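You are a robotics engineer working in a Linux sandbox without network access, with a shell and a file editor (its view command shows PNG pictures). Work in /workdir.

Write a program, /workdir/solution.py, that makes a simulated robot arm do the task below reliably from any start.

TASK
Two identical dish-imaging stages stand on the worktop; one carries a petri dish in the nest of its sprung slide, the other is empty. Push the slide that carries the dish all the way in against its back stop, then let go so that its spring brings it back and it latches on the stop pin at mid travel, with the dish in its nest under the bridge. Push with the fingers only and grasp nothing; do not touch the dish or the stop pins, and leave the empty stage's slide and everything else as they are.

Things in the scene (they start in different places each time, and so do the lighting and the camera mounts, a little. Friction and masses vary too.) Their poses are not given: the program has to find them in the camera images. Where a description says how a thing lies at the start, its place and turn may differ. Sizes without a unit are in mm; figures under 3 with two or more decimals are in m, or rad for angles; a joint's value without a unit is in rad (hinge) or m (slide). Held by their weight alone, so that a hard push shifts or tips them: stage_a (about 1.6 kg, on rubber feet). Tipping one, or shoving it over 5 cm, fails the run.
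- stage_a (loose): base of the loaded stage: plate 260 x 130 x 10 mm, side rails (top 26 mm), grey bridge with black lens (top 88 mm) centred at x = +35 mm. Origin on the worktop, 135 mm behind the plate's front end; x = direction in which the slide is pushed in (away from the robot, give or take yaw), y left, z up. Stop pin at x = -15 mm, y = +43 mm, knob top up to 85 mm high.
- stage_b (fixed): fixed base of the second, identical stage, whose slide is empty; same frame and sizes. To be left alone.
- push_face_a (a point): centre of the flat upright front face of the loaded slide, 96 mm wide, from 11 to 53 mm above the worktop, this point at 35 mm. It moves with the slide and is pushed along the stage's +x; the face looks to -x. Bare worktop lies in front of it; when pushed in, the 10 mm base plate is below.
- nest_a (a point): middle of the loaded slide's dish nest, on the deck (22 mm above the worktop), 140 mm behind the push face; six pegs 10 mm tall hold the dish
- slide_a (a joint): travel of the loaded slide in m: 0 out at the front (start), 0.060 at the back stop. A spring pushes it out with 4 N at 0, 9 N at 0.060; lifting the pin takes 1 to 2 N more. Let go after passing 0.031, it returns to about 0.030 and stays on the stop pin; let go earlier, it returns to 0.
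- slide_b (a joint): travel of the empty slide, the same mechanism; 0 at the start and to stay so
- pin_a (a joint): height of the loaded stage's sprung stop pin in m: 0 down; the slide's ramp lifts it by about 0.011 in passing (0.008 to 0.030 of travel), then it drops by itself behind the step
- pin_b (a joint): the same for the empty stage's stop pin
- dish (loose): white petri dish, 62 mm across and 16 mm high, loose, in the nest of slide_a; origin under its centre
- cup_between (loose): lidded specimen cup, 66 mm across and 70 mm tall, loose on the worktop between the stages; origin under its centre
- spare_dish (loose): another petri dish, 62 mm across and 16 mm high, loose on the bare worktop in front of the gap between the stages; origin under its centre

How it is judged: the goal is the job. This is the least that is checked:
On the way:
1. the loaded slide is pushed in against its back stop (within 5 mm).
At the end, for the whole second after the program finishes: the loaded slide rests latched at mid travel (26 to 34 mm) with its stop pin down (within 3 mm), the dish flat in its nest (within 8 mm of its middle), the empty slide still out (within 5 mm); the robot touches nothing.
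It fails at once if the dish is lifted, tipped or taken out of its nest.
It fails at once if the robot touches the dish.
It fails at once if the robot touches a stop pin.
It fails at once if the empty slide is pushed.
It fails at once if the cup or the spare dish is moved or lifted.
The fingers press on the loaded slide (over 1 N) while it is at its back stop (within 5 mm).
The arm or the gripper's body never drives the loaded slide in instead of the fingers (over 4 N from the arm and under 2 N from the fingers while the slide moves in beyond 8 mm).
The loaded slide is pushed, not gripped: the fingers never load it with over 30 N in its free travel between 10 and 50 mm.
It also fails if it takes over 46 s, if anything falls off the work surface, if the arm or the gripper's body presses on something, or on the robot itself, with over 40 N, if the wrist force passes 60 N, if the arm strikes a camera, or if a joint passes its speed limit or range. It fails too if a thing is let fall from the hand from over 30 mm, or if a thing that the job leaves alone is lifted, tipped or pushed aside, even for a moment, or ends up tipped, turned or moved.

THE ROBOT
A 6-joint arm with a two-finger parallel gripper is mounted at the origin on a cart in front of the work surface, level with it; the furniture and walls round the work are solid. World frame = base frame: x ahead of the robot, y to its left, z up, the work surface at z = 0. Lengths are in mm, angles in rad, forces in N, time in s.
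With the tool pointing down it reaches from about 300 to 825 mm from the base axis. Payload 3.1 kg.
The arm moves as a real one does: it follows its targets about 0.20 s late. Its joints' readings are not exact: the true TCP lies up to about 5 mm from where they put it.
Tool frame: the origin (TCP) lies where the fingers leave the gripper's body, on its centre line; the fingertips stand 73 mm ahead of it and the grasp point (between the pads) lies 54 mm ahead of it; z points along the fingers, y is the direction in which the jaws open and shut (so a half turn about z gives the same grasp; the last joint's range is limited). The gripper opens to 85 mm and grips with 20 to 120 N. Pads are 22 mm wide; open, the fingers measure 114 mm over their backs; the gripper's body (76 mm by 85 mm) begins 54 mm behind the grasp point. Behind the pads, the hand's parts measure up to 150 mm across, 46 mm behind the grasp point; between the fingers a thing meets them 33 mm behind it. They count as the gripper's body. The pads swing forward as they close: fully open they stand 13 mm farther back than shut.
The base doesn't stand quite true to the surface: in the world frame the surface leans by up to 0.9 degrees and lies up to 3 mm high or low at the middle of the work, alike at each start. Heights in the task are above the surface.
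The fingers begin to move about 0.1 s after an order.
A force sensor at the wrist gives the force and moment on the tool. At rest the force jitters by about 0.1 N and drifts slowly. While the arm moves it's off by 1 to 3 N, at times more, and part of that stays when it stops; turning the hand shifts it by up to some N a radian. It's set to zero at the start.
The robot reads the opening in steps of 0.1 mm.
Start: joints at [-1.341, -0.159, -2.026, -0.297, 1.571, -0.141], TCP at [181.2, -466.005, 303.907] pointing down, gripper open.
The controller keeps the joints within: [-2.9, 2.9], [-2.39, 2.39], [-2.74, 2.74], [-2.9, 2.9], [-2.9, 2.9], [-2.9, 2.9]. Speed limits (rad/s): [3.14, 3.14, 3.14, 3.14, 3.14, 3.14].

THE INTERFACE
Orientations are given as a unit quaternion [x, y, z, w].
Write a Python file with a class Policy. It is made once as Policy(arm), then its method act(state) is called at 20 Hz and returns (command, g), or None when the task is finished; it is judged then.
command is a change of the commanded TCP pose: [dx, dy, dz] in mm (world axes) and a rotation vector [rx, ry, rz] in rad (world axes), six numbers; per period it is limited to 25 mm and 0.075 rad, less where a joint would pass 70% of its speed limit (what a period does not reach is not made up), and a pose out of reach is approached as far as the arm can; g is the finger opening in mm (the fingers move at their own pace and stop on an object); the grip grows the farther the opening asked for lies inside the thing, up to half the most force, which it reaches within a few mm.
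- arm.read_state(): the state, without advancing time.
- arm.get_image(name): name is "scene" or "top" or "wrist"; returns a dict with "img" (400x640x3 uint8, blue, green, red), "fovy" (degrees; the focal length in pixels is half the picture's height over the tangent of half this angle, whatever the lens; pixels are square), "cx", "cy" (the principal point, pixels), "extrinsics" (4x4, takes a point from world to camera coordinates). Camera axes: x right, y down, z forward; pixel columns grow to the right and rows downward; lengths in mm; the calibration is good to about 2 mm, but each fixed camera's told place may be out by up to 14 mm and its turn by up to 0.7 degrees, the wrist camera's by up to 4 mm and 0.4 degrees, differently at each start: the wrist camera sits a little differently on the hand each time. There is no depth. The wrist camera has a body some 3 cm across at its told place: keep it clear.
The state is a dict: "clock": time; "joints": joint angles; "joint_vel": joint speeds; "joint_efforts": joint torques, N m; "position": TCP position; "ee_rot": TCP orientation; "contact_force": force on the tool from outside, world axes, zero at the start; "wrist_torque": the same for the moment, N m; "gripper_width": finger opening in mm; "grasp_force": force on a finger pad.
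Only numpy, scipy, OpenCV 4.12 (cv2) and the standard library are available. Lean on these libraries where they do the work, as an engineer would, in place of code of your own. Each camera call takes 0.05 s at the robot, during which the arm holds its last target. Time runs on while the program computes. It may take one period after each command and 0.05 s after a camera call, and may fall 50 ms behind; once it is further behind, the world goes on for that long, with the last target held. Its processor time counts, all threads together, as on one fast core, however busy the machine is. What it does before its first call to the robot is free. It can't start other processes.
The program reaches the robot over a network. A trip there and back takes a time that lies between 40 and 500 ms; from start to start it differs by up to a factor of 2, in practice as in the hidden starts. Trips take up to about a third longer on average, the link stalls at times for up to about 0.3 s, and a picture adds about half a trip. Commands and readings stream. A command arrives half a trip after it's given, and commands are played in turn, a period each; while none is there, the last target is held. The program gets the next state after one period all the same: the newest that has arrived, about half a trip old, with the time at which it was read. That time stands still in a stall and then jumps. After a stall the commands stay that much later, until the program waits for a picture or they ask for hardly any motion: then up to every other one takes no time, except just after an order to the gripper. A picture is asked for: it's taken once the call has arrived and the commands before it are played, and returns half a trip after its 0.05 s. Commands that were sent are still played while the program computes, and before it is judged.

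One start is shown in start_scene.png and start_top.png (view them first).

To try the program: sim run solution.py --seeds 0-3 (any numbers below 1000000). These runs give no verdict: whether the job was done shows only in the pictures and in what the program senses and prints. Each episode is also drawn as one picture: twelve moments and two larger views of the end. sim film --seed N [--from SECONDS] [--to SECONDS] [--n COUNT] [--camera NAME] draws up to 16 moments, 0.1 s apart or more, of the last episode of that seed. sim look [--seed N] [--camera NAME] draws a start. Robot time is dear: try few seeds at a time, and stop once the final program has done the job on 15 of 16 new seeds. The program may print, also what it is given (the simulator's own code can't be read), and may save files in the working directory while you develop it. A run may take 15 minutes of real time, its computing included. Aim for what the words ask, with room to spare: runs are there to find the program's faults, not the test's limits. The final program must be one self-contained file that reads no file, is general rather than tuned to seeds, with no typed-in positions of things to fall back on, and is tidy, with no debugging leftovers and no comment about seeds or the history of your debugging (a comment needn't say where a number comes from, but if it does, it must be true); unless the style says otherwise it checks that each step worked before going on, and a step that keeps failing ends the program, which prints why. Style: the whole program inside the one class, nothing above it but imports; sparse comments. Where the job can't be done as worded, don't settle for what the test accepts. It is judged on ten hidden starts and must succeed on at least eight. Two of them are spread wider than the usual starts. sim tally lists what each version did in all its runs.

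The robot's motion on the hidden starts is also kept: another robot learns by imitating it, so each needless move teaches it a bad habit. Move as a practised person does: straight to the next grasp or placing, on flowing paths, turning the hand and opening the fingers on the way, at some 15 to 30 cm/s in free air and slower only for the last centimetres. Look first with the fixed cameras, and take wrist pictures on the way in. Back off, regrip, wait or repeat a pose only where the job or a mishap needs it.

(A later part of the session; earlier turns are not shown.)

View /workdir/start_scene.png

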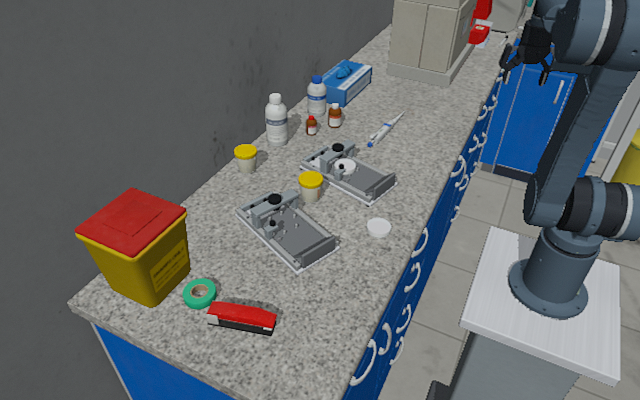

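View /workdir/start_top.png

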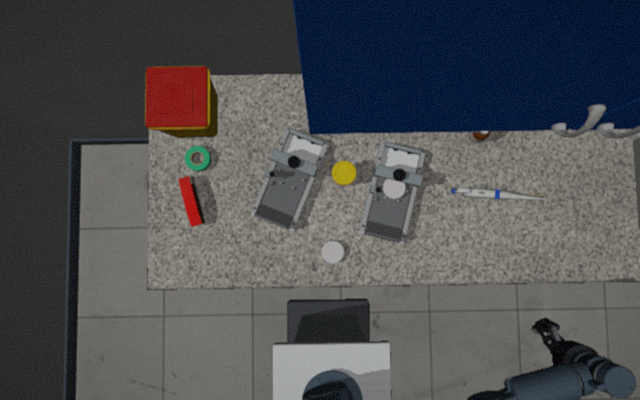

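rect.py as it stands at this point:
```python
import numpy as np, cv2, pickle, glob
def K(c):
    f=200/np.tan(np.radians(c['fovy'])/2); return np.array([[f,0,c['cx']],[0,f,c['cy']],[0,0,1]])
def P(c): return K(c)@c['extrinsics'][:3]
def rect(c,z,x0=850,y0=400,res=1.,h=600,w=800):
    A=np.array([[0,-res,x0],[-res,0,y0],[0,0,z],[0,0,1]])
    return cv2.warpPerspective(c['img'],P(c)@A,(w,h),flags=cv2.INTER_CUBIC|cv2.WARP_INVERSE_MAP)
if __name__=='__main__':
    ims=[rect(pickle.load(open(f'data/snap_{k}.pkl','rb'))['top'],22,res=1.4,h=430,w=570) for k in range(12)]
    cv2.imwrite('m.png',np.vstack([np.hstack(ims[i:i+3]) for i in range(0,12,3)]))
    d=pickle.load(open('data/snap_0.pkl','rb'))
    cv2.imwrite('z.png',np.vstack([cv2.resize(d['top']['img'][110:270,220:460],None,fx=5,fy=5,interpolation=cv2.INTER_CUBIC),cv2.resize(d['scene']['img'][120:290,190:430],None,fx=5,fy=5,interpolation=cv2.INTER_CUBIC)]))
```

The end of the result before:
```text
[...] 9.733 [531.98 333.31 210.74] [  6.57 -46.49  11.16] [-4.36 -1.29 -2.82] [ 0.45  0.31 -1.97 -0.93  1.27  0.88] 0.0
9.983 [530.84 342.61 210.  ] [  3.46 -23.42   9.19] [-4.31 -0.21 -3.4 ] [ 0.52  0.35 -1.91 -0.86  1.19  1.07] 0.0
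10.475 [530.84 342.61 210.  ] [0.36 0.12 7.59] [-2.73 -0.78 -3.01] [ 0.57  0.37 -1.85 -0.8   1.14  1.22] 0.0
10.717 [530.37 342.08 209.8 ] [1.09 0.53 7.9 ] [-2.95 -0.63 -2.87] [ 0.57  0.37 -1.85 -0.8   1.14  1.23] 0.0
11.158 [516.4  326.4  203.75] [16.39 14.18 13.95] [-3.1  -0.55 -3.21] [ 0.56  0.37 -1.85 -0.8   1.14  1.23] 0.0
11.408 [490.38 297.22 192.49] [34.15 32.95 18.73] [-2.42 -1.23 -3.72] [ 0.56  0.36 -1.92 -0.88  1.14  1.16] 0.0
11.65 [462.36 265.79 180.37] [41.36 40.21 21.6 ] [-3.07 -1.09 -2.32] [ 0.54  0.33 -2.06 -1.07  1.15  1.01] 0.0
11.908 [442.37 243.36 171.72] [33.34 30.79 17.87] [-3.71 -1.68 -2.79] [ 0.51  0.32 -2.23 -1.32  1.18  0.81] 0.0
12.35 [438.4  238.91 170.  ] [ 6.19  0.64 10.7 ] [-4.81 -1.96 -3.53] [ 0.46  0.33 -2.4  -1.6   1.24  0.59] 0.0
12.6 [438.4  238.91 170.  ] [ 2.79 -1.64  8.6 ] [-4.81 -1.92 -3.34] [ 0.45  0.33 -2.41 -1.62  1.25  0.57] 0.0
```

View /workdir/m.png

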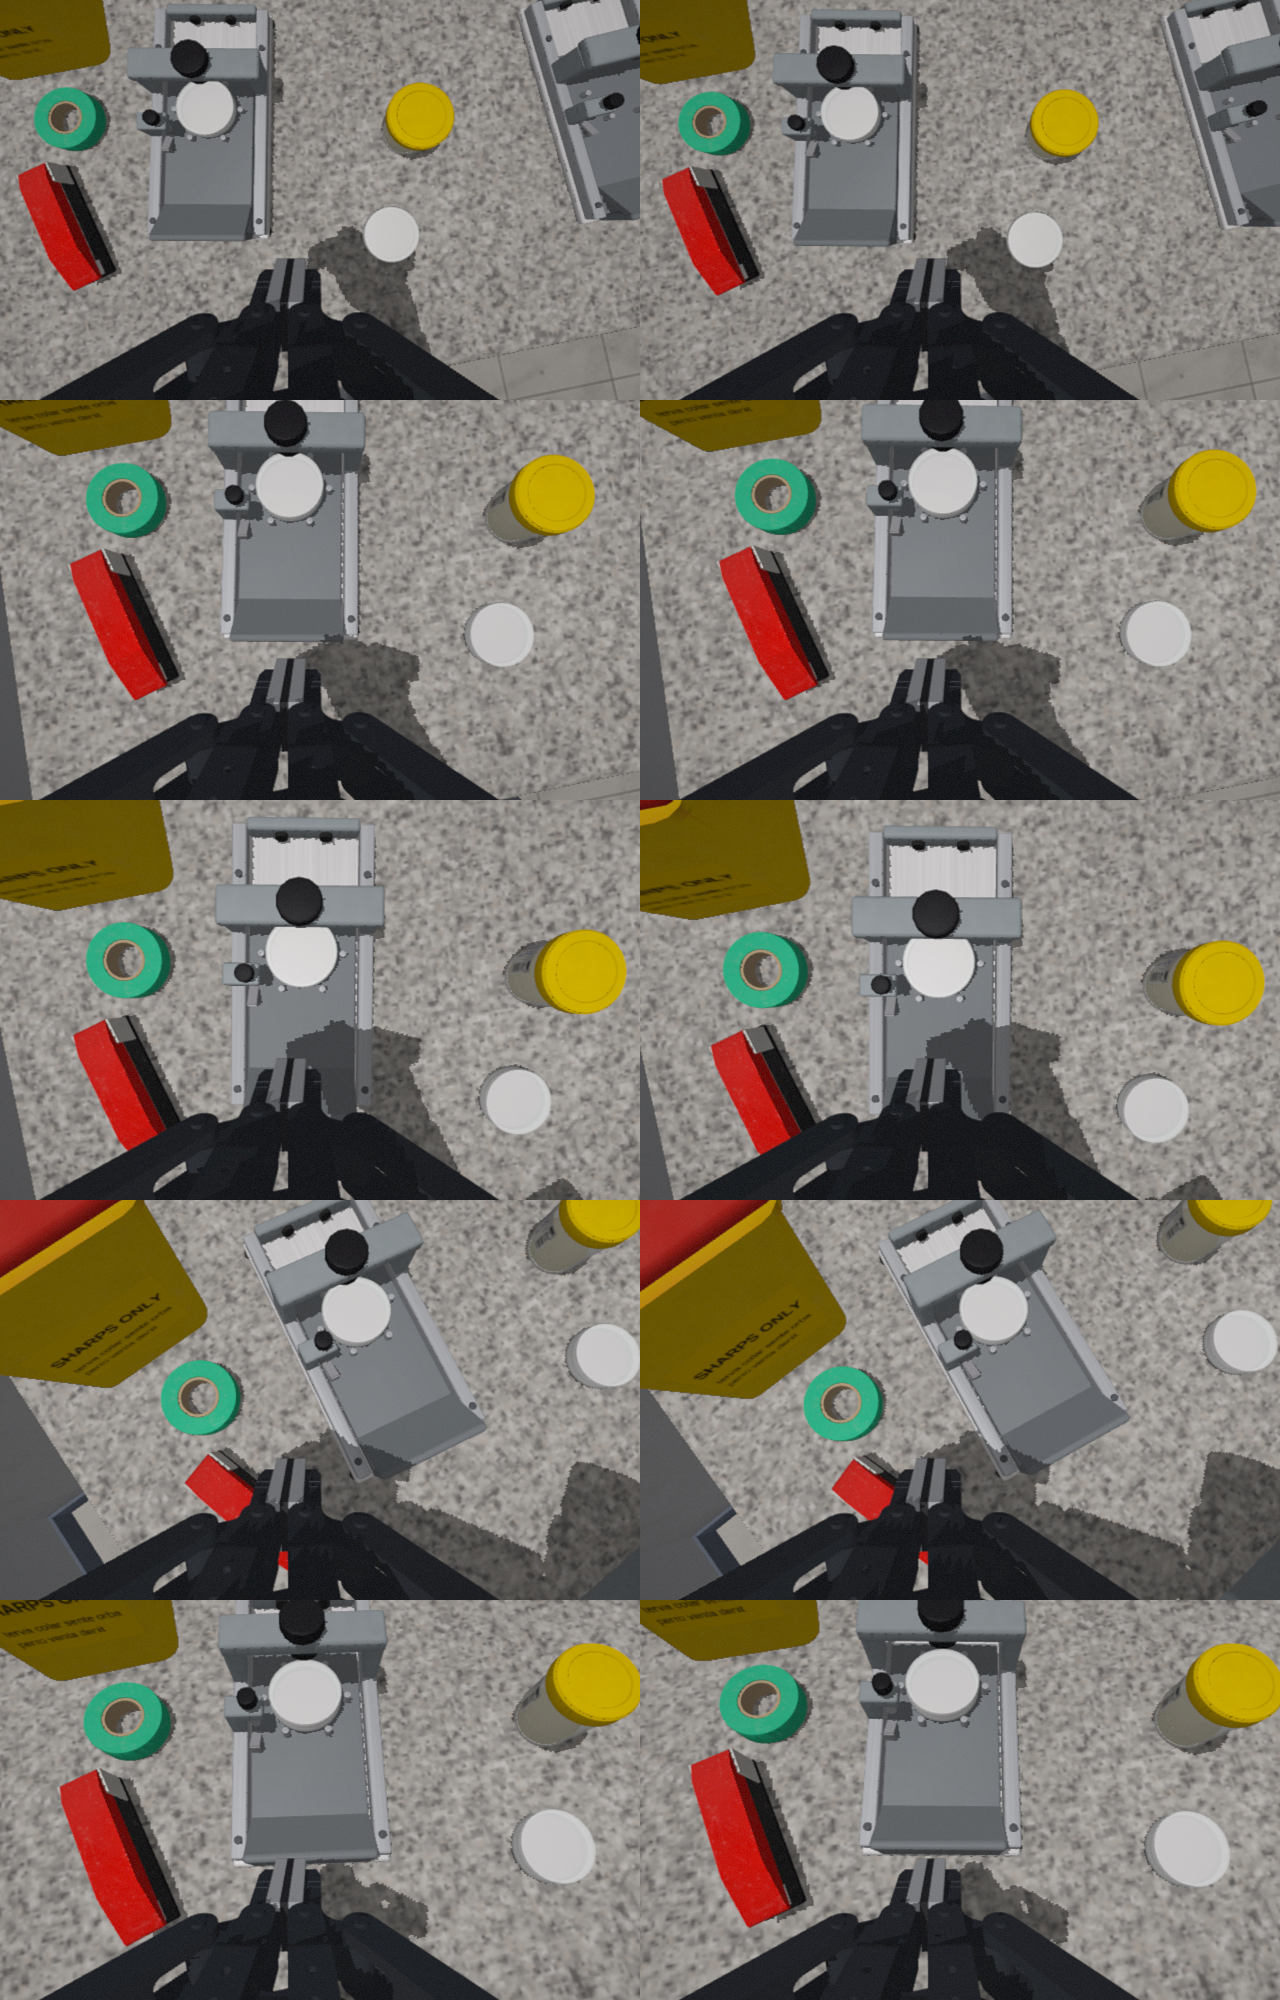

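```bash
cd /workdir; cat > v2.py <<'E'
import pickle,cv2,numpy as np
from scipy.spatial.transform import Rotation as R
from scipy.optimize import least_squares
np.set_printoptions(precision=3,suppress=True,linewidth=200)
for k in range(12):
    d=pickle.load(open(f'data/snap_{k}.pkl','rb')); st=d['st']; E=d['wrist']['extrinsics']; cam=-E[:3,:3].T@E[:3,3]
    r=R.from_quat(st['ee_rot'])
    print(k,st['position'],st['joints'],r.as_euler('xyz',degrees=True),r.inv().apply(cam-st['position']),d['wrist']['fovy'])
log,pics=pickle.load(open('data/explore.pk','rb'))
for c,st in pics:
    E=c['extrinsics']; cam=-E[:3,:3].T@E[:3,3]; r=R.from_quat(st['ee_rot'])
    print(st['clock'],r.inv().apply(cam-st['position']),R.from_matrix(E[:3,:3]@r.as_matrix()).as_rotvec(degrees=True))
for st,p,q in log[88:150]: print(round(st['clock'],3),p,st['position']-p,(R.from_quat(st['ee_rot'])*R.from_quat(q).inv()).as_rotvec(degrees=True))
ims=[cv2.resize(pics[i][0]['img'][0:320,a:a+260],None,fx=3.5,fy=3.5,interpolation=cv2.INTER_CUBIC) for i,a in ((1,90),(5,170),(7,240),(9,170))]
cv2.imwrite('z.png',np.vstack([np.hstack(ims[:2]),np.hstack(ims[2:])]))
E
python3 v2.py
```

View /workdir/z.png

View /workdir/pics/film_13_0.png

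```text
0 [ 179.269 -464.02   296.192] [-1.344 -0.153 -2.033 -0.289  1.573 -0.141] [-179.743    1.079  -68.952] [ 81.147  15.015 -70.134] 61.52336765984742
1 [ 179.273 -464.017  296.183] [-1.344 -0.153 -2.033 -0.289  1.573 -0.141] [-179.742    1.08   -68.953] [ 81.142  14.98  -70.022] 61.52336765984742
2 [ 179.276 -464.014  296.18 ] [-1.344 -0.153 -2.033 -0.289  1.573 -0.141] [-179.742    1.08   -68.952] [ 81.138  14.965 -69.931] 61.52336765984742
3 [ 179.277 -464.015  296.184] [-1.344 -0.153 -2.033 -0.289  1.573 -0.141] [-179.743    1.08   -68.953] [ 81.179  14.997 -70.523] 61.52336765984742
4 [ 179.274 -464.015  296.182] [-1.344 -0.153 -2.033 -0.289  1.573 -0.141] [-179.742    1.081  -68.952] [ 81.193  14.955 -70.695] 61.52336765984742
5 [ 179.266 -464.018  296.188] [-1.344 -0.153 -2.033 -0.289  1.573 -0.141] [-179.743    1.08   -68.954] [ 81.144  14.972 -70.017] 61.52336765984742
6 [ 179.275 -464.017  296.189] [-1.344 -0.153 -2.033 -0.289  1.573 -0.141] [-179.742    1.079  -68.952] [ 81.141  15.    -69.988] 61.52336765984742
7 [ 179.271 -464.019  296.184] [-1.344 -0.153 -2.033 -0.289  1.573 -0.141] [-179.742    1.079  -68.952] [ 81.14   14.979 -70.021] 61.52336765984742
8 [ 179.273 -464.01   296.175] [-1.344 -0.153 -2.033 -0.289  1.573 -0.141] [-179.742    1.081  -68.953] [ 81.178  14.931 -70.493] 61.52336765984742
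9 [ 179.273 -464.015  296.176] [-1.344 -0.153 -2.033 -0.289  1.573 -0.141] [-179.742    1.081  -68.952] [ 81.139  14.996 -70.005] 61.52336765984742
10 [ 179.276 -464.015  296.192] [-1.344 -0.153 -2.033 -0.289  1.573 -0.141] [-179.743    1.08   -68.952] [ 81.144  15.016 -69.978] 61.52336765984742
11 [ 179.278 -464.014  296.181] [-1.344 -0.153 -2.033 -0.289  1.573 -0.141] [-179.742    1.08   -68.953] [ 81.169  15.014 -70.41 ] 61.52336765984742
4.3333 [ 79.455  18.244 -70.94 ] [ 14.519  14.697 -89.333]
5.025 [ 81.174  14.674 -70.525] [ 14.445  14.52  -89.144]
6.2167 [ 83.739  21.938 -73.615] [ 14.478  14.515 -89.246]
6.9083 [ 81.192  14.645 -70.583] [ 14.439  14.516 -89.144]
8.0917 [ 75.28   13.786 -72.747] [ 14.177  14.26  -89.114]
8.7833 [ 81.574  15.42  -70.443] [ 14.452  14.511 -89.223]
10.225 [ 86.039  17.459 -68.309] [ 14.566  15.053 -87.761]
10.9083 [ 80.678  14.42  -70.792] [ 14.43   14.531 -89.085]
12.3 [ 84.917   9.787 -69.997] [ 15.049  14.422 -90.401]
12.9917 [ 81.263  14.617 -70.59 ] [ 14.438  14.508 -89.152]
4.733 [447.93 134.94 280.  ] [ 1.826 -2.09   7.622] [-0.499 -0.985  0.101]
4.775 [447.93 134.94 280.  ] [ 1.859 -2.081  7.646] [-0.5   -0.989  0.099]
4.833 [448.003 135.665 279.565] [ 1.811 -2.793  8.09 ] [-0.504 -0.991  0.098]
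5.067 [448.212 137.74  278.32 ] [ 1.648 -4.812  9.388] [-0.508 -0.999  0.098]
5.125 [448.542 141.015 276.355] [ 1.315 -8.073 11.35 ] [-0.509 -0.998  0.1  ]
5.175 [448.977 145.339 273.76 ] [  0.881 -12.391  13.937] [-0.51  -0.998  0.099]
5.225 [449.503 150.564 270.625] [  0.385 -17.515  17.057] [-0.511 -1.006  0.094]
5.275 [450.105 156.539 267.04 ] [ -0.131 -23.025  20.454] [-0.512 -1.022  0.086]
5.325 [450.767 163.113 263.095] [ -0.641 -28.493  23.827] [-0.509 -1.037  0.08 ]
5.375 [451.474 170.138 258.88 ] [ -1.105 -33.642  26.928] [-0.507 -1.042  0.07 ]
5.425 [452.211 177.462 254.485] [ -1.485 -38.291  29.616] [-0.506 -1.038  0.051]
5.475 [452.964 184.937 250.   ] [ -1.754 -42.281  31.847] [-0.506 -1.031  0.023]
5.525 [453.716 192.411 245.515] [ -1.916 -45.474  33.566] [-0.508 -1.021 -0.009]
5.575 [454.453 199.736 241.12 ] [ -2.    -47.714  34.722] [-0.509 -1.006 -0.03 ]
5.625 [455.161 206.76  236.905] [ -2.024 -48.899  35.362] [-0.51  -0.994 -0.032]
5.675 [455.822 213.335 232.96 ] [ -2.006 -48.992  35.433] [-0.508 -0.983 -0.019]
5.717 [456.424 219.31  229.375] [ -2.    -49.328  35.61 ] [-0.51  -0.974 -0.015]
5.775 [456.95  224.534 226.24 ] [ -1.66  -46.356  33.826] [-0.51  -0.963 -0.005]
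5.825 [457.385 228.859 223.645] [ -1.362 -43.577  32.125] [-0.511 -0.953  0.   ]
5.875 [457.715 232.134 221.68 ] [ -0.976 -39.788  29.824] [-0.513 -0.944  0.006]
5.925 [457.924 234.209 220.435] [ -0.509 -35.016  26.925] [-0.514 -0.936  0.011]
5.975 [457.997 234.933 220.   ] [  0.036 -29.245  23.406] [-0.516 -0.928  0.017]
6.025 [457.997 234.933 220.   ] [  0.596 -23.265  19.753] [-0.519 -0.921  0.021]
6.267 [457.997 234.933 220.   ] [ 1.309 -4.308  9.3  ] [-0.505 -0.943  0.214]
6.317 [457.997 234.933 220.   ] [ 1.593 -3.464  8.733] [-0.524 -0.975  0.165]
6.367 [457.997 234.933 220.   ] [ 1.652 -2.687  8.419] [-0.509 -0.992  0.164]
6.417 [457.997 234.933 220.   ] [ 1.769 -2.379  8.224] [-0.51  -1.005  0.141]
6.467 [457.997 234.933 220.   ] [ 1.824 -2.162  8.104] [-0.506 -1.012  0.131]
6.517 [457.997 234.933 220.   ] [ 1.878 -2.082  8.023] [-0.506 -1.016  0.117]
6.567 [457.997 234.933 220.   ] [ 1.913 -2.037  7.967] [-0.505 -1.017  0.109]
6.617 [457.997 234.933 220.   ] [ 1.934 -2.026  7.92 ] [-0.505 -1.017  0.102]
6.667 [457.997 234.933 220.   ] [ 1.949 -2.029  7.878] [-0.507 -1.015  0.098]
6.717 [458.636 234.804 220.   ] [ 1.317 -1.894  7.857] [-0.513 -1.049  0.096]
6.958 [460.466 234.433 220.   ] [-0.511 -1.527  7.759] [-0.537 -1.142  0.092]
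7.0 [463.355 233.847 220.   ] [-3.404 -0.933  7.752] [-0.568 -1.302  0.095]
7.058 [467.17  233.074 220.   ] [-7.214 -0.161  7.739] [-0.61  -1.513  0.095]
7.108 [471.779 232.14  220.   ] [-11.81    0.781   7.655] [-0.664 -1.761  0.096]
7.158 [477.049 231.071 220.   ] [-16.711   2.003   7.811] [-0.712 -2.073  0.096]
7.208 [482.849 229.896 220.   ] [-21.646   3.558   8.281] [-0.751 -2.45   0.098]
7.258 [489.045 228.64  220.   ] [-26.228   5.046   8.937] [-0.782 -2.872  0.053]
7.308 [495.506 227.33  220.   ] [-30.124   6.057   9.254] [-0.817 -3.128  0.12 ]
7.358 [502.1   225.993 220.   ] [-33.572   6.773   8.864] [-0.863 -3.229  0.158]
7.408 [508.693 224.657 220.   ] [-36.17    7.142   8.535] [-0.907 -3.304  0.166]
7.458 [515.154 223.347 220.   ] [-37.879   7.333   8.369] [-0.932 -3.36   0.164]
7.508 [521.351 222.091 220.   ] [-38.744   7.307   8.227] [-0.949 -3.378  0.15 ]
7.558 [527.15  220.915 220.   ] [-38.768   7.14    8.18 ] [-0.958 -3.377  0.123]
7.608 [532.42  219.847 220.   ] [-37.974   6.898   8.174] [-0.954 -3.337  0.108]
7.658 [537.029 218.913 220.   ] [-36.347   6.504   8.153] [-0.94  -3.248  0.098]
7.708 [540.844 218.139 220.   ] [-33.859   5.963   8.135] [-0.916 -3.111  0.091]
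7.758 [543.733 217.554 220.   ] [-30.521   5.245   8.098] [-0.884 -2.925  0.085]
7.8 [545.563 217.183 220.   ] [-27.287   4.55    8.077] [-0.851 -2.746  0.08 ]
7.858 [546.203 217.053 220.   ] [-21.215   3.262   8.031] [-0.787 -2.408  0.076]
7.9 [546.203 217.053 220.   ] [-16.781   2.327   8.018] [-0.74  -2.163  0.073]
8.142 [546.203 217.053 220.   ] [-0.433 -2.629  7.744] [-0.552 -1.209 -0.046]
8.192 [546.203 217.053 220.   ] [ 0.925 -3.597  7.723] [-0.538 -1.135 -0.114]
8.242 [546.203 217.053 220.   ] [ 1.83  -4.367  7.697] [-0.529 -1.085 -0.17 ]
8.292 [546.203 217.053 220.   ] [ 2.409 -4.876  7.704] [-0.522 -1.056 -0.208]
8.342 [546.203 217.053 220.   ] [ 2.721 -5.064  7.715] [-0.516 -1.037 -0.218]
8.392 [546.203 217.053 220.   ] [ 2.825 -4.947  7.727] [-0.51  -1.025 -0.199]
8.442 [546.203 217.053 220.   ] [ 2.911 -4.936  7.734] [-0.508 -1.017 -0.193]
8.483 [546.203 217.053 220.   ] [ 2.954 -4.912  7.743] [-0.508 -1.014 -0.188]
8.542 [546.203 217.053 220.   ] [ 2.978 -4.862  7.741] [-0.507 -1.01  -0.18 ]
```

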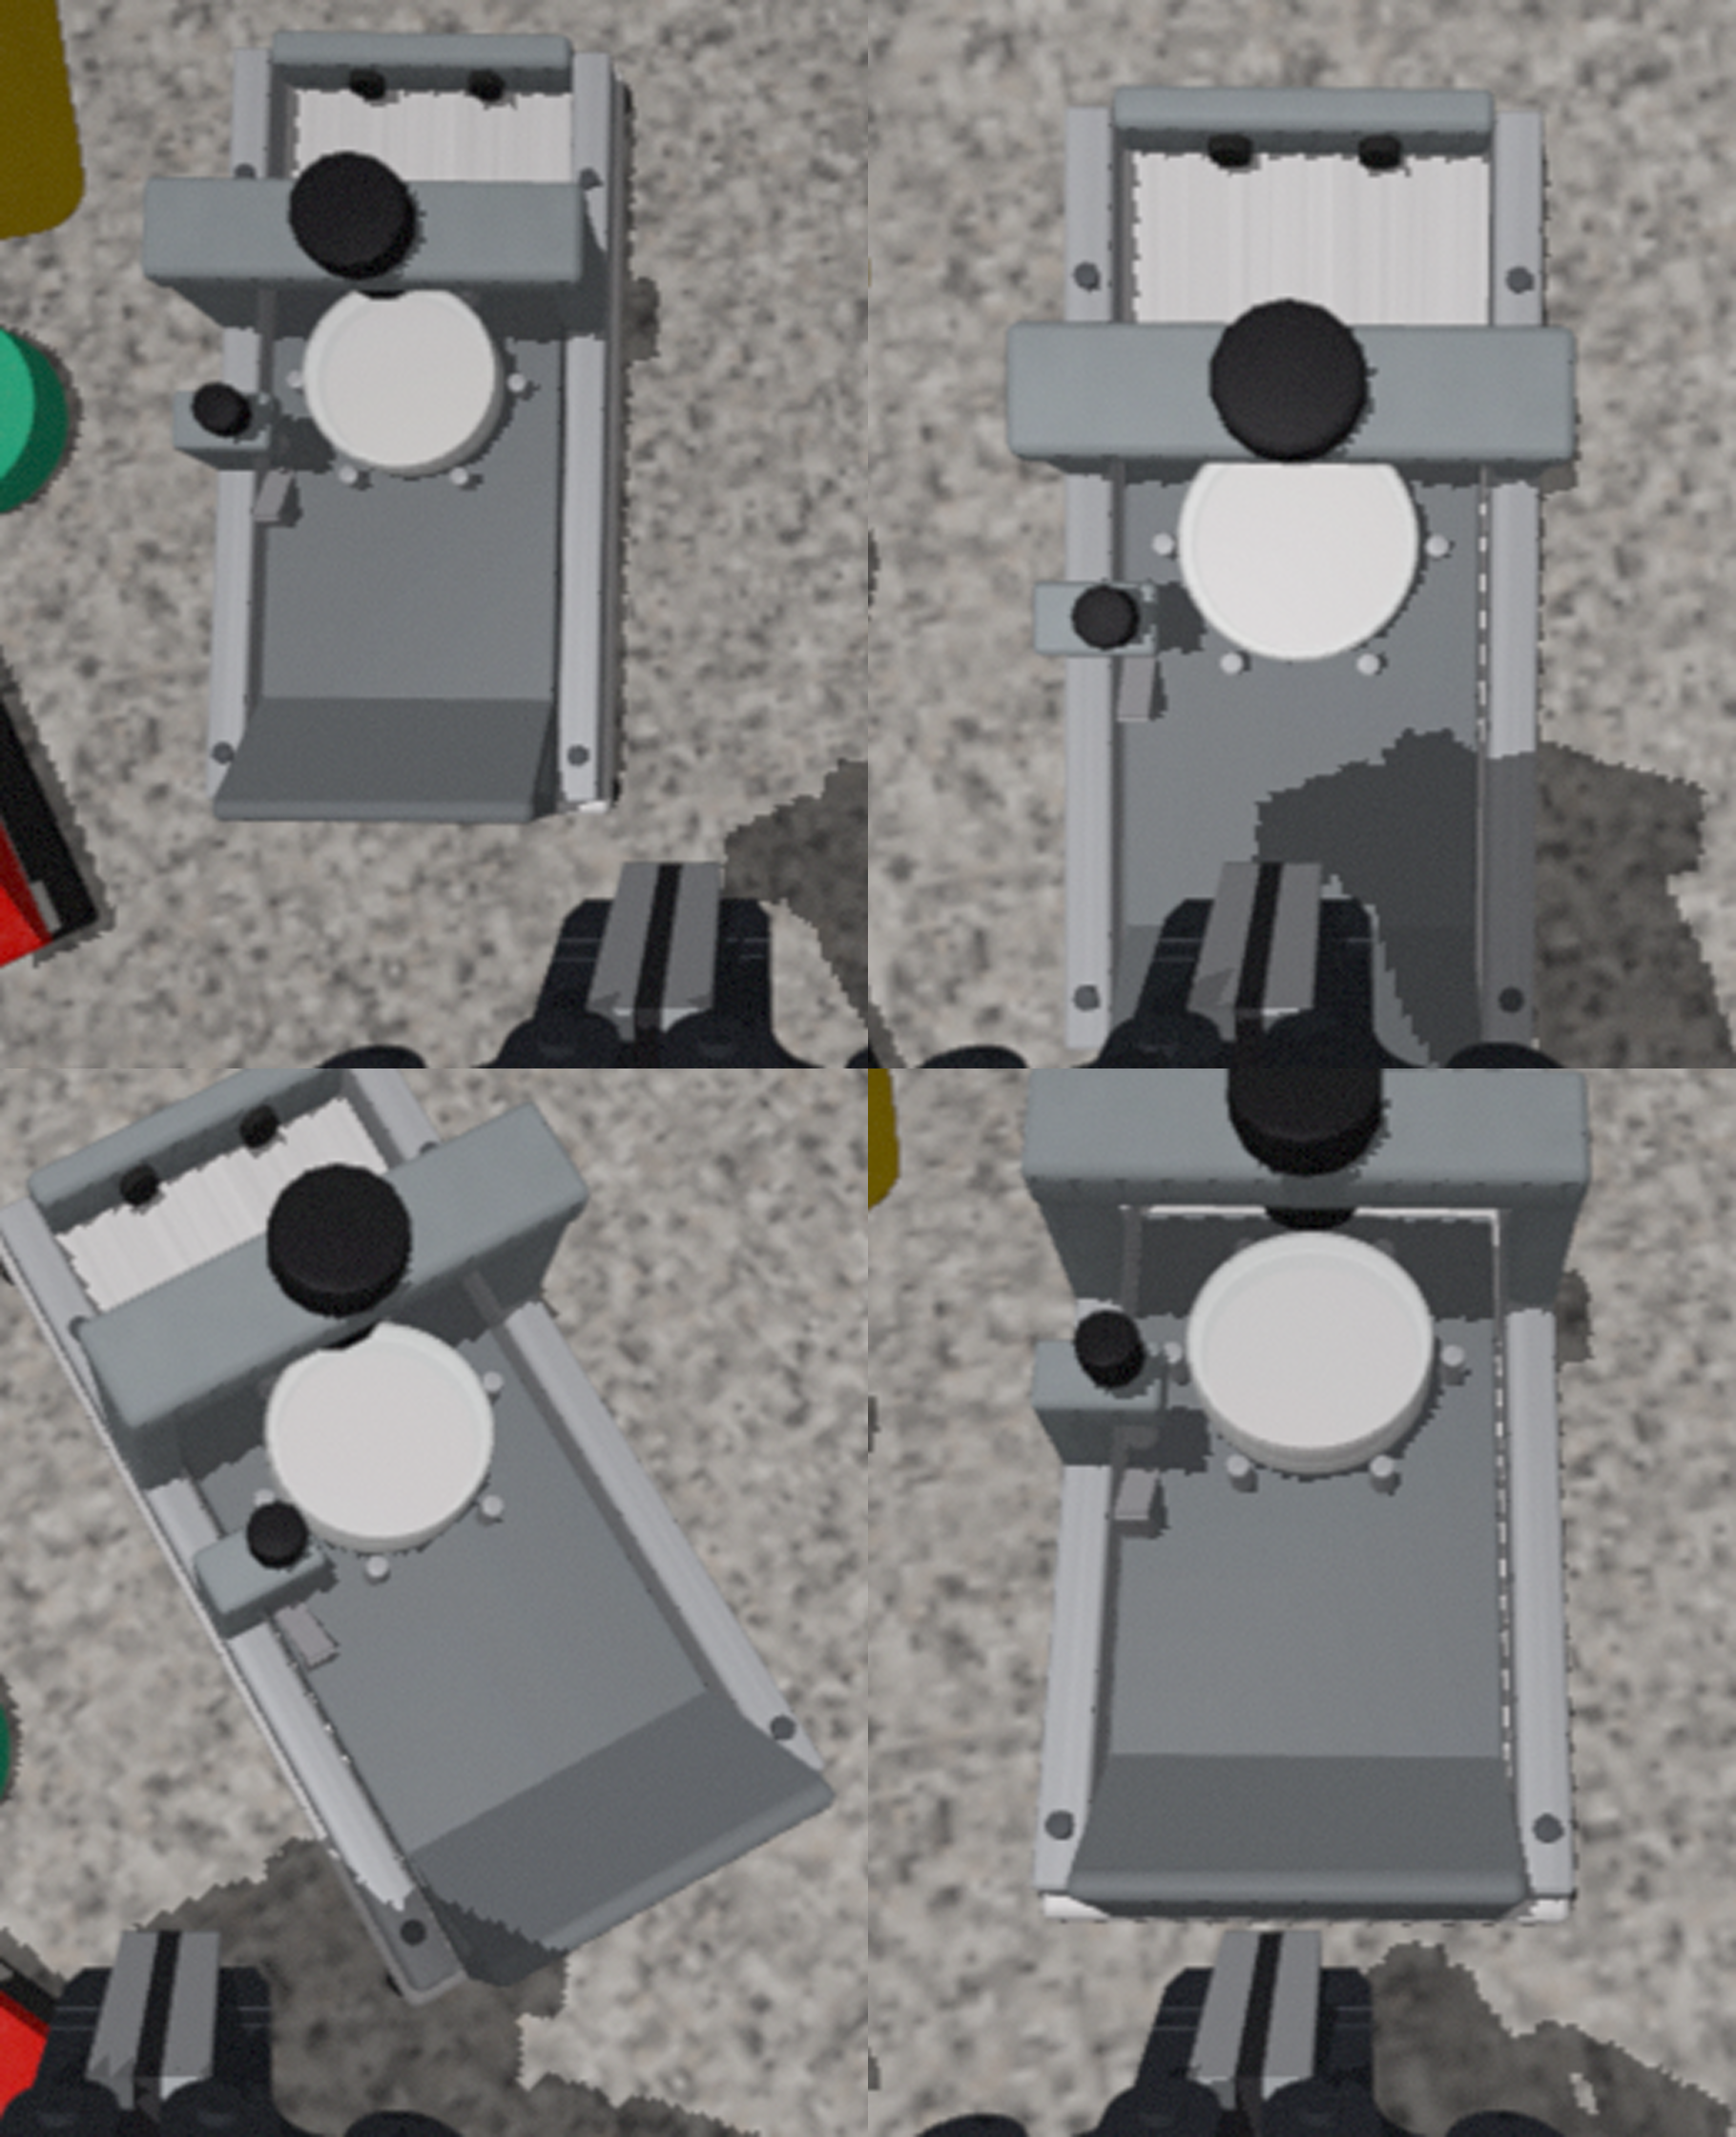

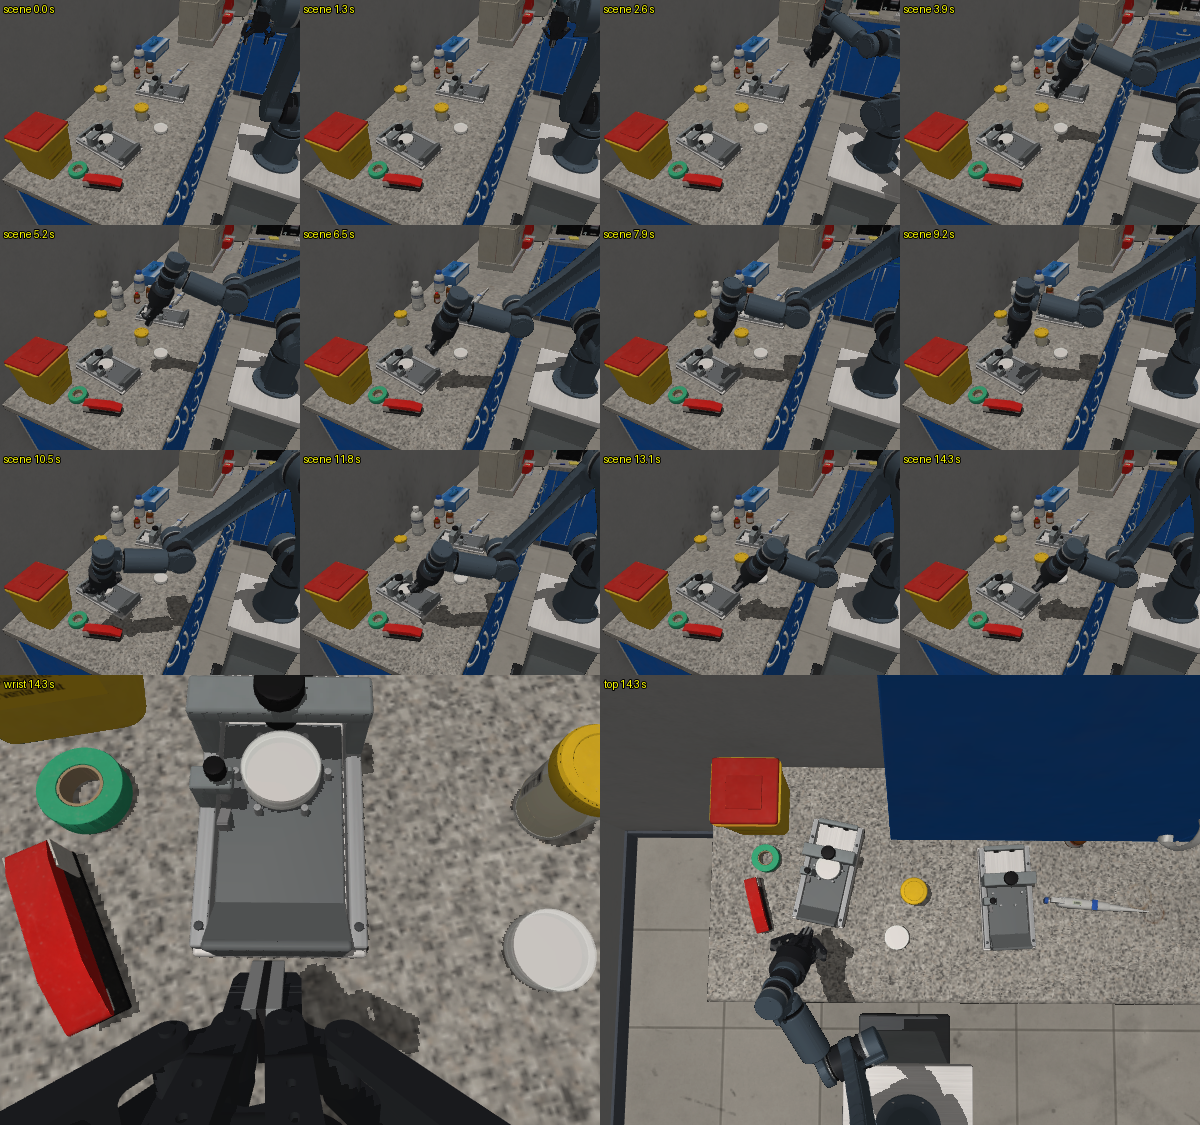

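```bash
cd /workdir; cat > tri.py <<'E'
import pickle,numpy as np
from rect import *
from scipy.spatial.transform import Rotation as R
from scipy.optimize import least_squares
np.set_printoptions(precision=1,suppress=True,linewidth=200)
log,pics=pickle.load(open('data/explore.pk','rb'))
pan=[(1,90),(5,170),(7,240),(9,170)]
F=dict(sFL=[(222,752),(1086,997),(412,1932),(1060,1825)],sFR=[(578,755),(1511,1000),(782,1727),(1547,1828)],
sBL=[(245,173),(1086,276),(78,1327)],sBR=[(589,178),(1519,279),(428,1150)],
bFL=[(145,275),(1008,455),(130,1428),(1024,1178)],bFR=[(580,279),(1576,457),(588,1195),(1590,1182)],
bBL=[(147,178),(1009,323),(80,1322)],bBR=[(582,183),(1575,326),(535,1102)],lens=[(349,210),(1288,377),(339,1228)],
knob=[(217,407),(1104,617),(275,1530),(1107,1340)],rampL=[(262,697),(410,1855),(1112,1753)],rampR=[(552,701),(706,1692),(1506,1757)],
faceL=[(214,818),(1068,1890)],faceR=[(532,822),(833,1803),(1526,1893)],dish=[(400,373),(1298,540),(379,1429),(1310,1340)],
roBL=[(236,48),(1067,106)],roBR=[(612,55),(1542,112)],riBL=[(268,48),(1110,106)],riBR=[(574,54),(1497,112)],roFL=[(1066,1046),(1034,1888)],roFR=[(597,798),(1576,1892)],
wL=[(274,33),(1115,88)],wR=[(570,38),(1493,92)],pegL=[(348,476),(1231,663),(377,1567),(1238,1466)],pegR=[(459,477),(1368,664),(492,1506),(1382,1467)],
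blkFL=[(174,447),(1034,652),(222,1614),(1033,1408)],blkBL=[(175,393),(1034,583),(194,1556),(1034,1345)],blkFR=[(265,449),(1152,654),(1163,1411)],
plL=[(1042,1916),(412,2003)],plR=[(1566,1920),(604,809)])
X={}
for n,l in F.items():
    A=[];obs=[]
    for u,v in l:
        k=int(u>868)+2*int(v>1068.5); i,a=pan[k]; u=(u-868*(k%2))/3.3385+a-.5; v=(v-1068.5*(k//2))/3.3385-.5
        p=P(pics[i][0]); A+=[u*p[2]-p[0],v*p[2]-p[1]]; obs.append((p,u,v))
    A=np.array(A); x=np.linalg.lstsq(A[:,:3],-A[:,3],rcond=None)[0]
    X[n]=x,max(np.hypot(*((p@np.r_[x,1])[:2]/(p@np.r_[x,1])[2]-(u,v))) for p,u,v in obs)
s=np.array([X[k][0] for k in('sFL','sFR','sBL','sBR')]); ex=s[2]+s[3]-s[0]-s[1]; ex/=np.linalg.norm(ex); ey=s[0]+s[2]-s[1]-s[3]; ey-=ex*(ex@ey); ey/=np.linalg.norm(ey)
M=np.array([ex,ey,np.cross(ex,ey)]); print(M*100, s.mean(0))
o=s.mean(0); b=M@(np.mean([X[k][0] for k in('bFL','bFR','bBL','bBR')],0)-o)
for n,(x,e) in X.items(): print(n,M@(x-o)+[35-b[0],0,26],round(e,1))
print('origin',o+M.T@np.array([b[0]-35,0,-26]),np.degrees(np.arctan2(ex[1],ex[0])))
Q=np.array([st['joints'] for st,_,_ in log]); Pp=np.array([st['position'] for st,_,_ in log]); Z=R.from_quat([st['ee_rot'] for st,_,_ in log]).as_matrix()[:,:,2]
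def fk(a,Q,Z):
    q1,q2,q3,q4=Q[:,:4].T; a2=q2; a3=q2-q3; a4=a3+q4
    r=a[0]*np.sin(a2)+a[1]*np.sin(a3)+a[2]*np.sin(a4); z=a[3]+a[0]*np.cos(a2)+a[1]*np.cos(a3)+a[2]*np.cos(a4)
    return np.c_[r*np.cos(q1)-a[4]*np.sin(q1),r*np.sin(q1)+a[4]*np.cos(q1),z]+a[5]*Z
r=least_squares(lambda a:(fk(a,Q,Z)-Pp).ravel(),[400,400,100,150,70,200]); print(r.x,np.abs(r.fun).max())
E
python3 tri.py
```

```text
[[ 98.  -19.7  -1.4]
 [ 19.7  98.    0. ]
 [  1.3  -0.3 100. ]] [604.6 205.1  21.1]
sFL [-115.    56.6   26. ] 1.7
sFR [-115.1  -56.6   26. ] 1.2
sBL [75.5 56.7 26. ] 0.9
sBR [ 75.5 -56.7  26. ] 1.3
bFL [21.2 62.1 71.9] 1.6
bFR [ 21.2 -62.9  72.2] 1.7
bBL [48.7 61.1 75.1] 0.7
bBR [ 49.  -62.7  73. ] 1.2
lens [35.2 -0.3 84.8] 0.9
knob [-14.8  42.8  65.7] 1.5
rampL [-97.1  46.7  21.4] 1.7
rampR [-97.2 -47.2  19.2] 2.6
faceL [-133.9   43.6   58.9] 0.5
faceR [-134.1  -47.    48.9] 3.5
dish [ 5.6  0.1 35.8] 1.0
roBL [118.9  61.5  25.2] 0.7
roBR [119.3 -63.3  23. ] 0.6
riBL [118.   49.9  27.1] 0.8
riBR [117.9 -51.   25.6] 0.7
roFL [-129.4   61.8   23.2] 0.9
roFR [-129.5  -63.1   28.2] 0.7
wL [123.1  48.5  26.7] 0.4
wR [122.5 -49.8  27. ] 0.6
pegL [-26.   17.7  30. ] 1.3
pegR [-26.1 -17.9  30.2] 1.2
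blkFL [-23.1  62.5  51.6] 1.5
blkBL [-6.9 62.3 52.5] 0.7
blkFR [-24.3  33.1  54.1] 2.7
plL [-133.7   64.6    1.8] 0.6
plR [-134.2  -63.3   12.4] 1.1
origin [623.7 201.3  -5.1] -11.336312500974556
[338.1 356.4 207.6 234.2  70.3 159.9] 3.694822225952521e-13
```

```bash
cd /workdir; cat > solution.py <<'E'
import cv2
import numpy as np
from scipy.optimize import least_squares
from scipy.spatial.transform import Rotation, Slerp


class Policy:
    """Pushes the loaded slide to its back stop with shut fingers and lets it back onto its pin.

    A stage pose is (x, y, z, yaw, slide travel); paths are those of the fingertip. Units: mm, rad, N, s.
    """

    DT = 0.05
    START_TCP, START_YAW = (181.2, -466.005, 303.907), -1.2
    FINGER, HALF_PAD = 73.0, 11.0
    FACE_X, STROKE, LATCH = -135.0, 60.0, 30.0
    PUSH_Z, LOOK_Z, GAP = 32.0, 135.0, 14.0
    FREE_SPEED, ACCEL = 280.0, 600.0
    UP = np.array([0.0, 0.0, 1.0])

    class Failure(Exception):
        pass

    def __init__(self, arm):
        cv2.setNumThreads(1)
        self.arm = arm
        self.rot = self.hand_rotation(self.START_YAW, 0.0)
        self.tip = self.START_TCP - self.FINGER * self.UP
        self.history = []
        self.build_model()
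        self.steps = self.job()

    def act(self, state):
        self.state = state
        if not self.history or state["clock"] > self.history[-1][0]:
            tip = state["position"] + Rotation.from_quat(state["ee_rot"]).apply(self.FINGER * self.UP)
            self.history.append((state["clock"], tip, np.array(state["contact_force"])))
        try:
            return next(self.steps, None)
        except self.Failure as why:
            print("Stopped:", why)
            return None

    # Vision

    def build_model(self):
        """Edge samples of a stage: point, normal towards the brighter side, and the part it is on."""
        rows = []

        def line(a, b, z, normal, count, part):
            rows.extend((*p, z, *normal, part) for p in np.linspace(a, b, count))

        def circle(x, y, z, radius, sign, angles, part):
            for c, s in zip(np.cos(angles), np.sin(angles)):
                rows.append((x + radius * c, y + radius * s, z, sign * c, sign * s, part))

        def ring(count):
            return np.arange(count) * 2 * np.pi / count

        base, slide, dish = range(3)
        for side, end in ((1, -34), (-1, 8)):
            line((-122, side * 50.5), (end, side * 50.5), 26, (0, side), 20, base)
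            line((-122, side * 63), (end, side * 63), 26, (0, -side), 14, base)
            circle(-115, side * 56.5, 26, 3, 1, ring(6), base)
        circle(35, 0, 85, 17, 1, ring(20), base)
        circle(-15, 43, 65, 7.5, 1, ring(10), base)
        line((-97, -42), (-97, 42), 22, (1, 0), 20, slide)
        circle(5, 0, 37, 31, -1, np.radians(np.linspace(100, 270, 18)), dish)
        rows = np.array(rows, float)
        self.points = rows[:, :3]
        self.normals = np.c_[rows[:, 3:5], np.zeros(len(rows))]
        self.sliding, self.on_dish = rows[:, 5] != base, rows[:, 5] == dish

    @staticmethod
    def to_world(pose, points):
        c, s = np.cos(pose[3]), np.sin(pose[3])
        return np.asarray(points) @ np.array([[c, s, 0], [-s, c, 0], [0, 0, 1]]) + pose[:3]

    def take_view(self, name):
        """Log brightness and projection matrix of a new picture."""
        shot = self.arm.get_image(name)
        grey = cv2.cvtColor(shot["img"], cv2.COLOR_BGR2GRAY).astype(np.float32)
        f = len(grey) / 2 / np.tan(np.radians(shot["fovy"]) / 2)
        lens = np.array([[f, 0, shot["cx"]], [0, f, shot["cy"]], [0, 0, 1]])
        return np.log(cv2.GaussianBlur(grey, (0, 0), 0.6) + 20), lens @ np.asarray(shot["extrinsics"])[:3]

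    def project(self, view, pose, points):
        p = self.to_world(pose, points) @ view[1][:, :3].T + view[1][:, 3]
        return p[..., :2] / p[..., 2:]

    @staticmethod
    def sample(view, pixels):
        return cv2.remap(view[0], pixels.astype(np.float32), None, cv2.INTER_LINEAR, borderValue=np.nan)

    def search(self, view, low, high, yaws, count):
        """The best matching stage poses with their origin between the corners low and high."""
        cell, half = 3.0, 48
        size = ((np.subtract(high, low) / cell).astype(int) + 2 * half + 1).tolist()
        corner = np.subtract(low, half * cell)
        layers = []
        for z in (25, 80):
            plane = np.array([[cell, 0, corner[0]], [0, cell, corner[1]], [0, 0, z], [0, 0, 1]])
            flat = cv2.warpPerspective(view[0], view[1] @ plane, size, borderMode=cv2.BORDER_REPLICATE,
                                       flags=cv2.INTER_LINEAR | cv2.WARP_INVERSE_MAP)
            gy, gx = np.gradient(cv2.GaussianBlur(flat, (0, 0), 0.8))
            norm = np.hypot(gx, gy) + 0.04
            layers += [gx / norm, gy / norm]
        points, normals = self.points[~self.on_dish], self.normals[~self.on_dish]
        scores = np.zeros((len(yaws), size[1] - 2 * half, size[0] - 2 * half), np.float32)
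        for score, yaw in zip(scores, yaws):
            turn = (0, 0, 0, yaw)
            cells = np.rint(self.to_world(turn, points)[:, :2] / cell).astype(int) + half
            for (u, v), n, upper in zip(cells, self.to_world(turn, normals).tolist(), points[:, 2] > 50):
                for k in (0, 1):
                    score += n[k] * layers[2 * upper + k][v:v + score.shape[0], u:u + score.shape[1]]
        best, poses = scores.max(0), []
        for _ in range(count):
            u, v = cv2.minMaxLoc(best)[3]
            poses.append(np.array([low[0] + u * cell, low[1] + v * cell, 0, yaws[scores[:, v, u].argmax()], 0]))
            cv2.circle(best, (u, v), int(90 / cell), -1e9, -1)
        return poses

    def refine(self, view, start, freedom, with_dish):
        """Fits the model to the picture's edges; returns the pose and which samples found their edge."""
        use = with_dish | ~self.on_dish
        shift = np.outer(self.sliding[use], (1, 0, 0))
        points, normals = self.points[use], self.normals[use]
        pose = start
        for reach in (7.0, 4.0, 2.5):
            placed = points + pose[4] * shift
            pixels = self.project(view, pose, placed)
            per_mm = self.project(view, pose, placed + normals) - pixels
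            offsets = np.linspace(-reach, reach, 29)
            line = pixels[:, None] + offsets[:, None] * per_mm[:, None]
            scale = np.linalg.norm(per_mm, axis=1)
            across = per_mm / scale[:, None]
            rise = np.nan_to_num(self.sample(view, line + across[:, None]) - self.sample(view, line - across[:, None]))
            peak = rise.argmax(1)
            found = (rise.max(1) > 0.05) & (peak > 0) & (peak < len(offsets) - 1)
            edges = line[np.arange(len(line)), peak]

            def miss(p):
                return ((self.project(view, p, points + p[4] * shift) - edges) * across).sum(1) / scale

            pose = least_squares(lambda p: np.r_[miss(p)[found], (p - start) / freedom], pose, x_scale=freedom,
                                 loss="soft_l1", f_scale=reach / 4, max_nfev=8).x
        return pose, (found & (np.abs(miss(pose)) < 1.5))[np.isfinite(self.sample(view, pixels[None])[0])].mean()

    def dish_contrast(self, view, pose):
        """How much brighter the nest is than the bare deck before it, as a log ratio."""
        def brightness(x, z):
            patch = [[(x + pose[4] + dx, dy, z) for dx in range(-8, 9, 4) for dy in range(-12, 13, 4)]]
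            return np.median(self.sample(view, self.project(view, pose, patch)))

        return np.nan_to_num(brightness(-10, 38) - brightness(-60, 22))

    def job(self):
        yield None

    @staticmethod
    def hand_rotation(yaw, tilt):
        return Rotation.from_euler("ZYX", [yaw, -tilt, np.pi])
E
cat > t1.py <<'E'
import pickle,time,numpy as np,cv2,sys
from solution import Policy
np.set_printoptions(precision=2,suppress=True,linewidth=200)
class A:
    def get_image(s,n): return s.d[n]
a=A(); p=Policy(a)
for k in range(12):
    a.d=pickle.load(open(f'data/snap_{k}.pkl','rb'))
    for cam in('top','scene'):
        t=time.process_time(); v=p.take_view(cam); c=p.search(v,(440,-420),(800,420),np.radians(np.arange(-45,46,3)),3); t1=time.process_time()-t
        o=''
        for q in c:
            r,f=p.refine(v,q,np.array([10,10,3,.1,.1]),False); o+=f' | {r[0]:5.0f} {r[1]:5.0f} {r[2]:4.1f} {np.degrees(r[3]):6.1f} f={f:.2f} d={p.dish_contrast(v,r):5.2f}'
        print(k,cam[:3],o,round(t1,2),round(time.process_time()-t,2))
log,pics=pickle.load(open('data/explore.pk','rb'))
for c,st in pics:
    a.d={'wrist':c}; t=time.process_time(); v=p.take_view('wrist'); q=p.search(v,(570,160),(660,250),np.radians(np.arange(-18,-5,2)),1)[0]
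    r,f=p.refine(v,q,np.array([10,10,10,.1,.1]),True); print(q,r,np.degrees(r[3]),p.to_world(r,(-135,0,32)),f,p.dish_contrast(v,r),time.process_time()-t)
E
python3 t1.py
```

```text
0 top  |   638   201 -0.5  -12.3 f=0.82 d= 0.56 |   575  -247 -23.0    2.7 f=0.68 d=-0.00 |   785   155 -0.2   -8.1 f=0.28 d=-0.37 0.1 0.12
0 sce  |   561  -253 -13.3    4.1 f=0.54 d=-0.10 |   623   193 -10.3  -11.5 f=0.71 d= 0.44 |   654  -204 -6.3    8.8 f=0.23 d= 0.58 0.11 0.13
1 top  |   618  -136 -9.3   26.9 f=0.78 d= 0.55 |   589   162 -12.0   -3.6 f=0.70 d= 0.00 |   579   -31 -20.4   26.1 f=0.35 d=-0.01 0.1 0.12
1 sce  |   609   143 -16.7   -2.7 f=0.72 d= 0.00 |   634  -143 -8.8   27.6 f=0.45 d= 0.32 |   710   -95 -4.8   28.9 f=0.32 d= 0.74 0.1 0.12
2 top  |   587  -164  1.4   11.9 f=0.76 d= 0.39 |   631   186 -3.1   -8.5 f=0.71 d=-0.02 |   734  -113  0.3   14.2 f=0.33 d=-1.46 0.1 0.12
2 sce  |   637   202 -2.6   -8.5 f=0.68 d=-0.01 |   593  -147 -0.1   11.9 f=0.60 d=-0.04 |   682   -95  0.4   15.1 f=0.24 d= 0.87 0.1 0.13
3 top  |   624   112  7.4  -29.5 f=0.81 d= 0.47 |   620  -245 -0.9  -26.0 f=0.76 d=-0.01 |   751    13 -1.9  -29.2 f=0.28 d=-1.55 0.1 0.12
3 sce  |   616   113 -27.4  -28.7 f=0.72 d= 0.47 |   597  -220 -14.6  -22.4 f=0.45 d=-0.00 |   746  -232  0.0   38.1 f=0.18 d= 0.03 0.11 0.13
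4 top  |   596   184 -19.4   -7.3 f=0.66 d= 0.29 |   606   -75 -27.4   -0.0 f=0.72 d=-0.01 |   606    62 -0.1  -10.1 f=0.31 d= 0.09 0.1 0.12
4 sce  |   603   180 -0.9   -5.9 f=0.72 d= 0.38 |   615   -75  1.3    1.3 f=0.69 d=-0.00 |   622    54 -8.7    4.6 f=0.27 d=-0.28 0.1 0.12
5 top  |   638   174 -5.4  -11.7 f=0.77 d= 0.22 |   576  -221 -4.4   -3.4 f=0.82 d= 0.00 |   789   142 10.8  -10.1 f=0.38 d=-0.20 0.11 0.12
5 sce  |   592  -209  2.0   -3.7 f=0.67 d=-0.02 |   653   184  0.9  -11.3 f=0.75 d= 0.33 |   558   -77 15.0   -5.6 f=0.28 d=-0.05 0.11 0.13
6 top  |   646  -172 -15.9   -8.2 f=0.75 d= 0.23 |   588   127 -18.9  -19.8 f=0.75 d=-0.00 |   724    56  0.8  -20.8 f=0.28 d=-0.20 0.1 0.12
6 sce  |   597   130  1.7  -18.3 f=0.71 d=-0.00 |   659  -169  2.8   -8.2 f=0.54 d= 0.34 |   701   -77 -8.3  -10.4 f=0.18 d=-0.49 0.1 0.13
7 top  |   557   -57 -7.2    3.4 f=0.67 d= 0.35 |   589   199 -13.6    6.7 f=0.73 d=-0.01 |   657    95 -0.4    9.2 f=0.35 d=-0.00 0.11 0.13
7 sce  |   541   -52 -10.0    2.7 f=0.68 d= 0.40 |   578   200 -13.4    7.0 f=0.68 d= 0.00 |   560   323  0.1    6.7 f=0.38 d= 0.04 0.11 0.13
8 top  |   590  -138 -3.9    6.3 f=0.79 d=-0.01 |   589   129 -0.5   -3.8 f=0.75 d= 0.14 |   743   103  0.9   -2.9 f=0.33 d=-0.18 0.1 0.12
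8 sce  |   601   132  3.7   -3.4 f=0.78 d= 0.30 |   601  -128 10.4    6.3 f=0.67 d=-0.09 |   597    19  4.2   -3.8 f=0.28 d=-0.31 0.1 0.12
9 top  |   535  -149 -3.8    8.6 f=0.80 d=-0.01 |   563   114 -2.5  -14.5 f=0.75 d= 0.46 |   683  -114 -11.1    3.2 f=0.25 d=-0.36 0.1 0.12
9 sce  |   533  -148 -3.1    8.4 f=0.64 d=-0.27 |   564   114 -3.0  -14.5 f=0.72 d= 0.41 |   600   211 -16.9  -15.0 f=0.35 d= 0.02 0.1 0.12
10 top  |   617   -48 -6.0   12.2 f=0.71 d= 0.20 |   585   198 -11.4   16.6 f=0.74 d=-0.00 |   763     6 -0.1   15.3 f=0.33 d=-1.59 0.1 0.12
10 sce  |   564   197 -8.4   17.7 f=0.69 d=-0.00 |   598   -47 -8.7   12.5 f=0.59 d= 0.13 |   682    13  0.0   15.9 f=0.21 d= 0.93 0.11 0.13
11 top  |   554   114 -6.6  -17.5 f=0.81 d= 0.64 |   555  -201 -6.4  -19.3 f=0.79 d=-0.01 |   701    60 -0.5  -22.3 f=0.26 d=-0.21 0.11 0.12
11 sce  |   572  -212 -8.3  -20.1 f=0.39 d=-0.40 |   570   106 -10.0  -17.2 f=0.63 d= 0.55 |   697  -264 -15.2  -25.1 f=0.25 d= 0.18 0.11 0.13
[621.   199.     0.    -0.21   0.  ] [623.53 201.66  -6.28  -0.2    0.01] -11.661687167685487 [491.32 228.95  25.72] 0.8716216216216216 0.44117355 0.017540364000000253
[621.   199.     0.    -0.21   0.  ] [623.62 201.7   -6.54  -0.2    0.02] -11.666859874653214 [491.41 229.    25.46] 0.8648648648648649 0.43672514 0.016457112999999968
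[621.   202.     0.    -0.21   0.  ] [623.74 200.52  -6.87  -0.2    0.04] -11.52091512619921 [491.46 227.48  25.13] 0.8986486486486487 0.40664196 0.017722503999999972
[621.   202.     0.    -0.17   0.  ] [623.89 200.48  -7.2   -0.2    0.02] -11.41675298685531 [491.56 227.2   24.8 ] 0.9020979020979021 0.40115547 0.017055643000000398
[624.   199.     0.    -0.21   0.  ] [623.6  200.66  -6.53  -0.2    0.02] -11.490934606498575 [491.31 227.55  25.47] 0.7702702702702703 0.474226 0.016754362999999994
[624.   199.     0.    -0.21   0.  ] [623.88 200.83  -6.52  -0.2    0.02] -11.607354356050857 [491.64 227.99  25.48] 0.722972972972973 0.62359333 0.016660573000000234
[624.   205.     0.    -0.17   0.  ] [624.36 201.33  -8.61  -0.19  -0.01] -10.95653761262719 [491.82 226.99  23.39] 0.8648648648648649 0.42491484 0.016145073000000565
[624.   205.     0.    -0.17   0.  ] [624.5  201.38  -8.54  -0.19  -0.  ] -10.95359773086186 [491.96 227.03  23.46] 0.8851351351351351 0.42764091 0.016560193000000112
[621.   202.     0.    -0.17   0.  ] [624.26 200.26  -8.12  -0.2    0.02] -11.36462693641231 [491.91 226.86  23.88] 0.7905405405405406 0.40432978 0.016271262000000064
[621.   199.     0.    -0.21   0.  ] [624.41 200.09  -8.24  -0.2    0.01] -11.417407147965077 [492.08 226.82  23.76] 0.8439716312056738 0.40726423 0.016603222000000528
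```

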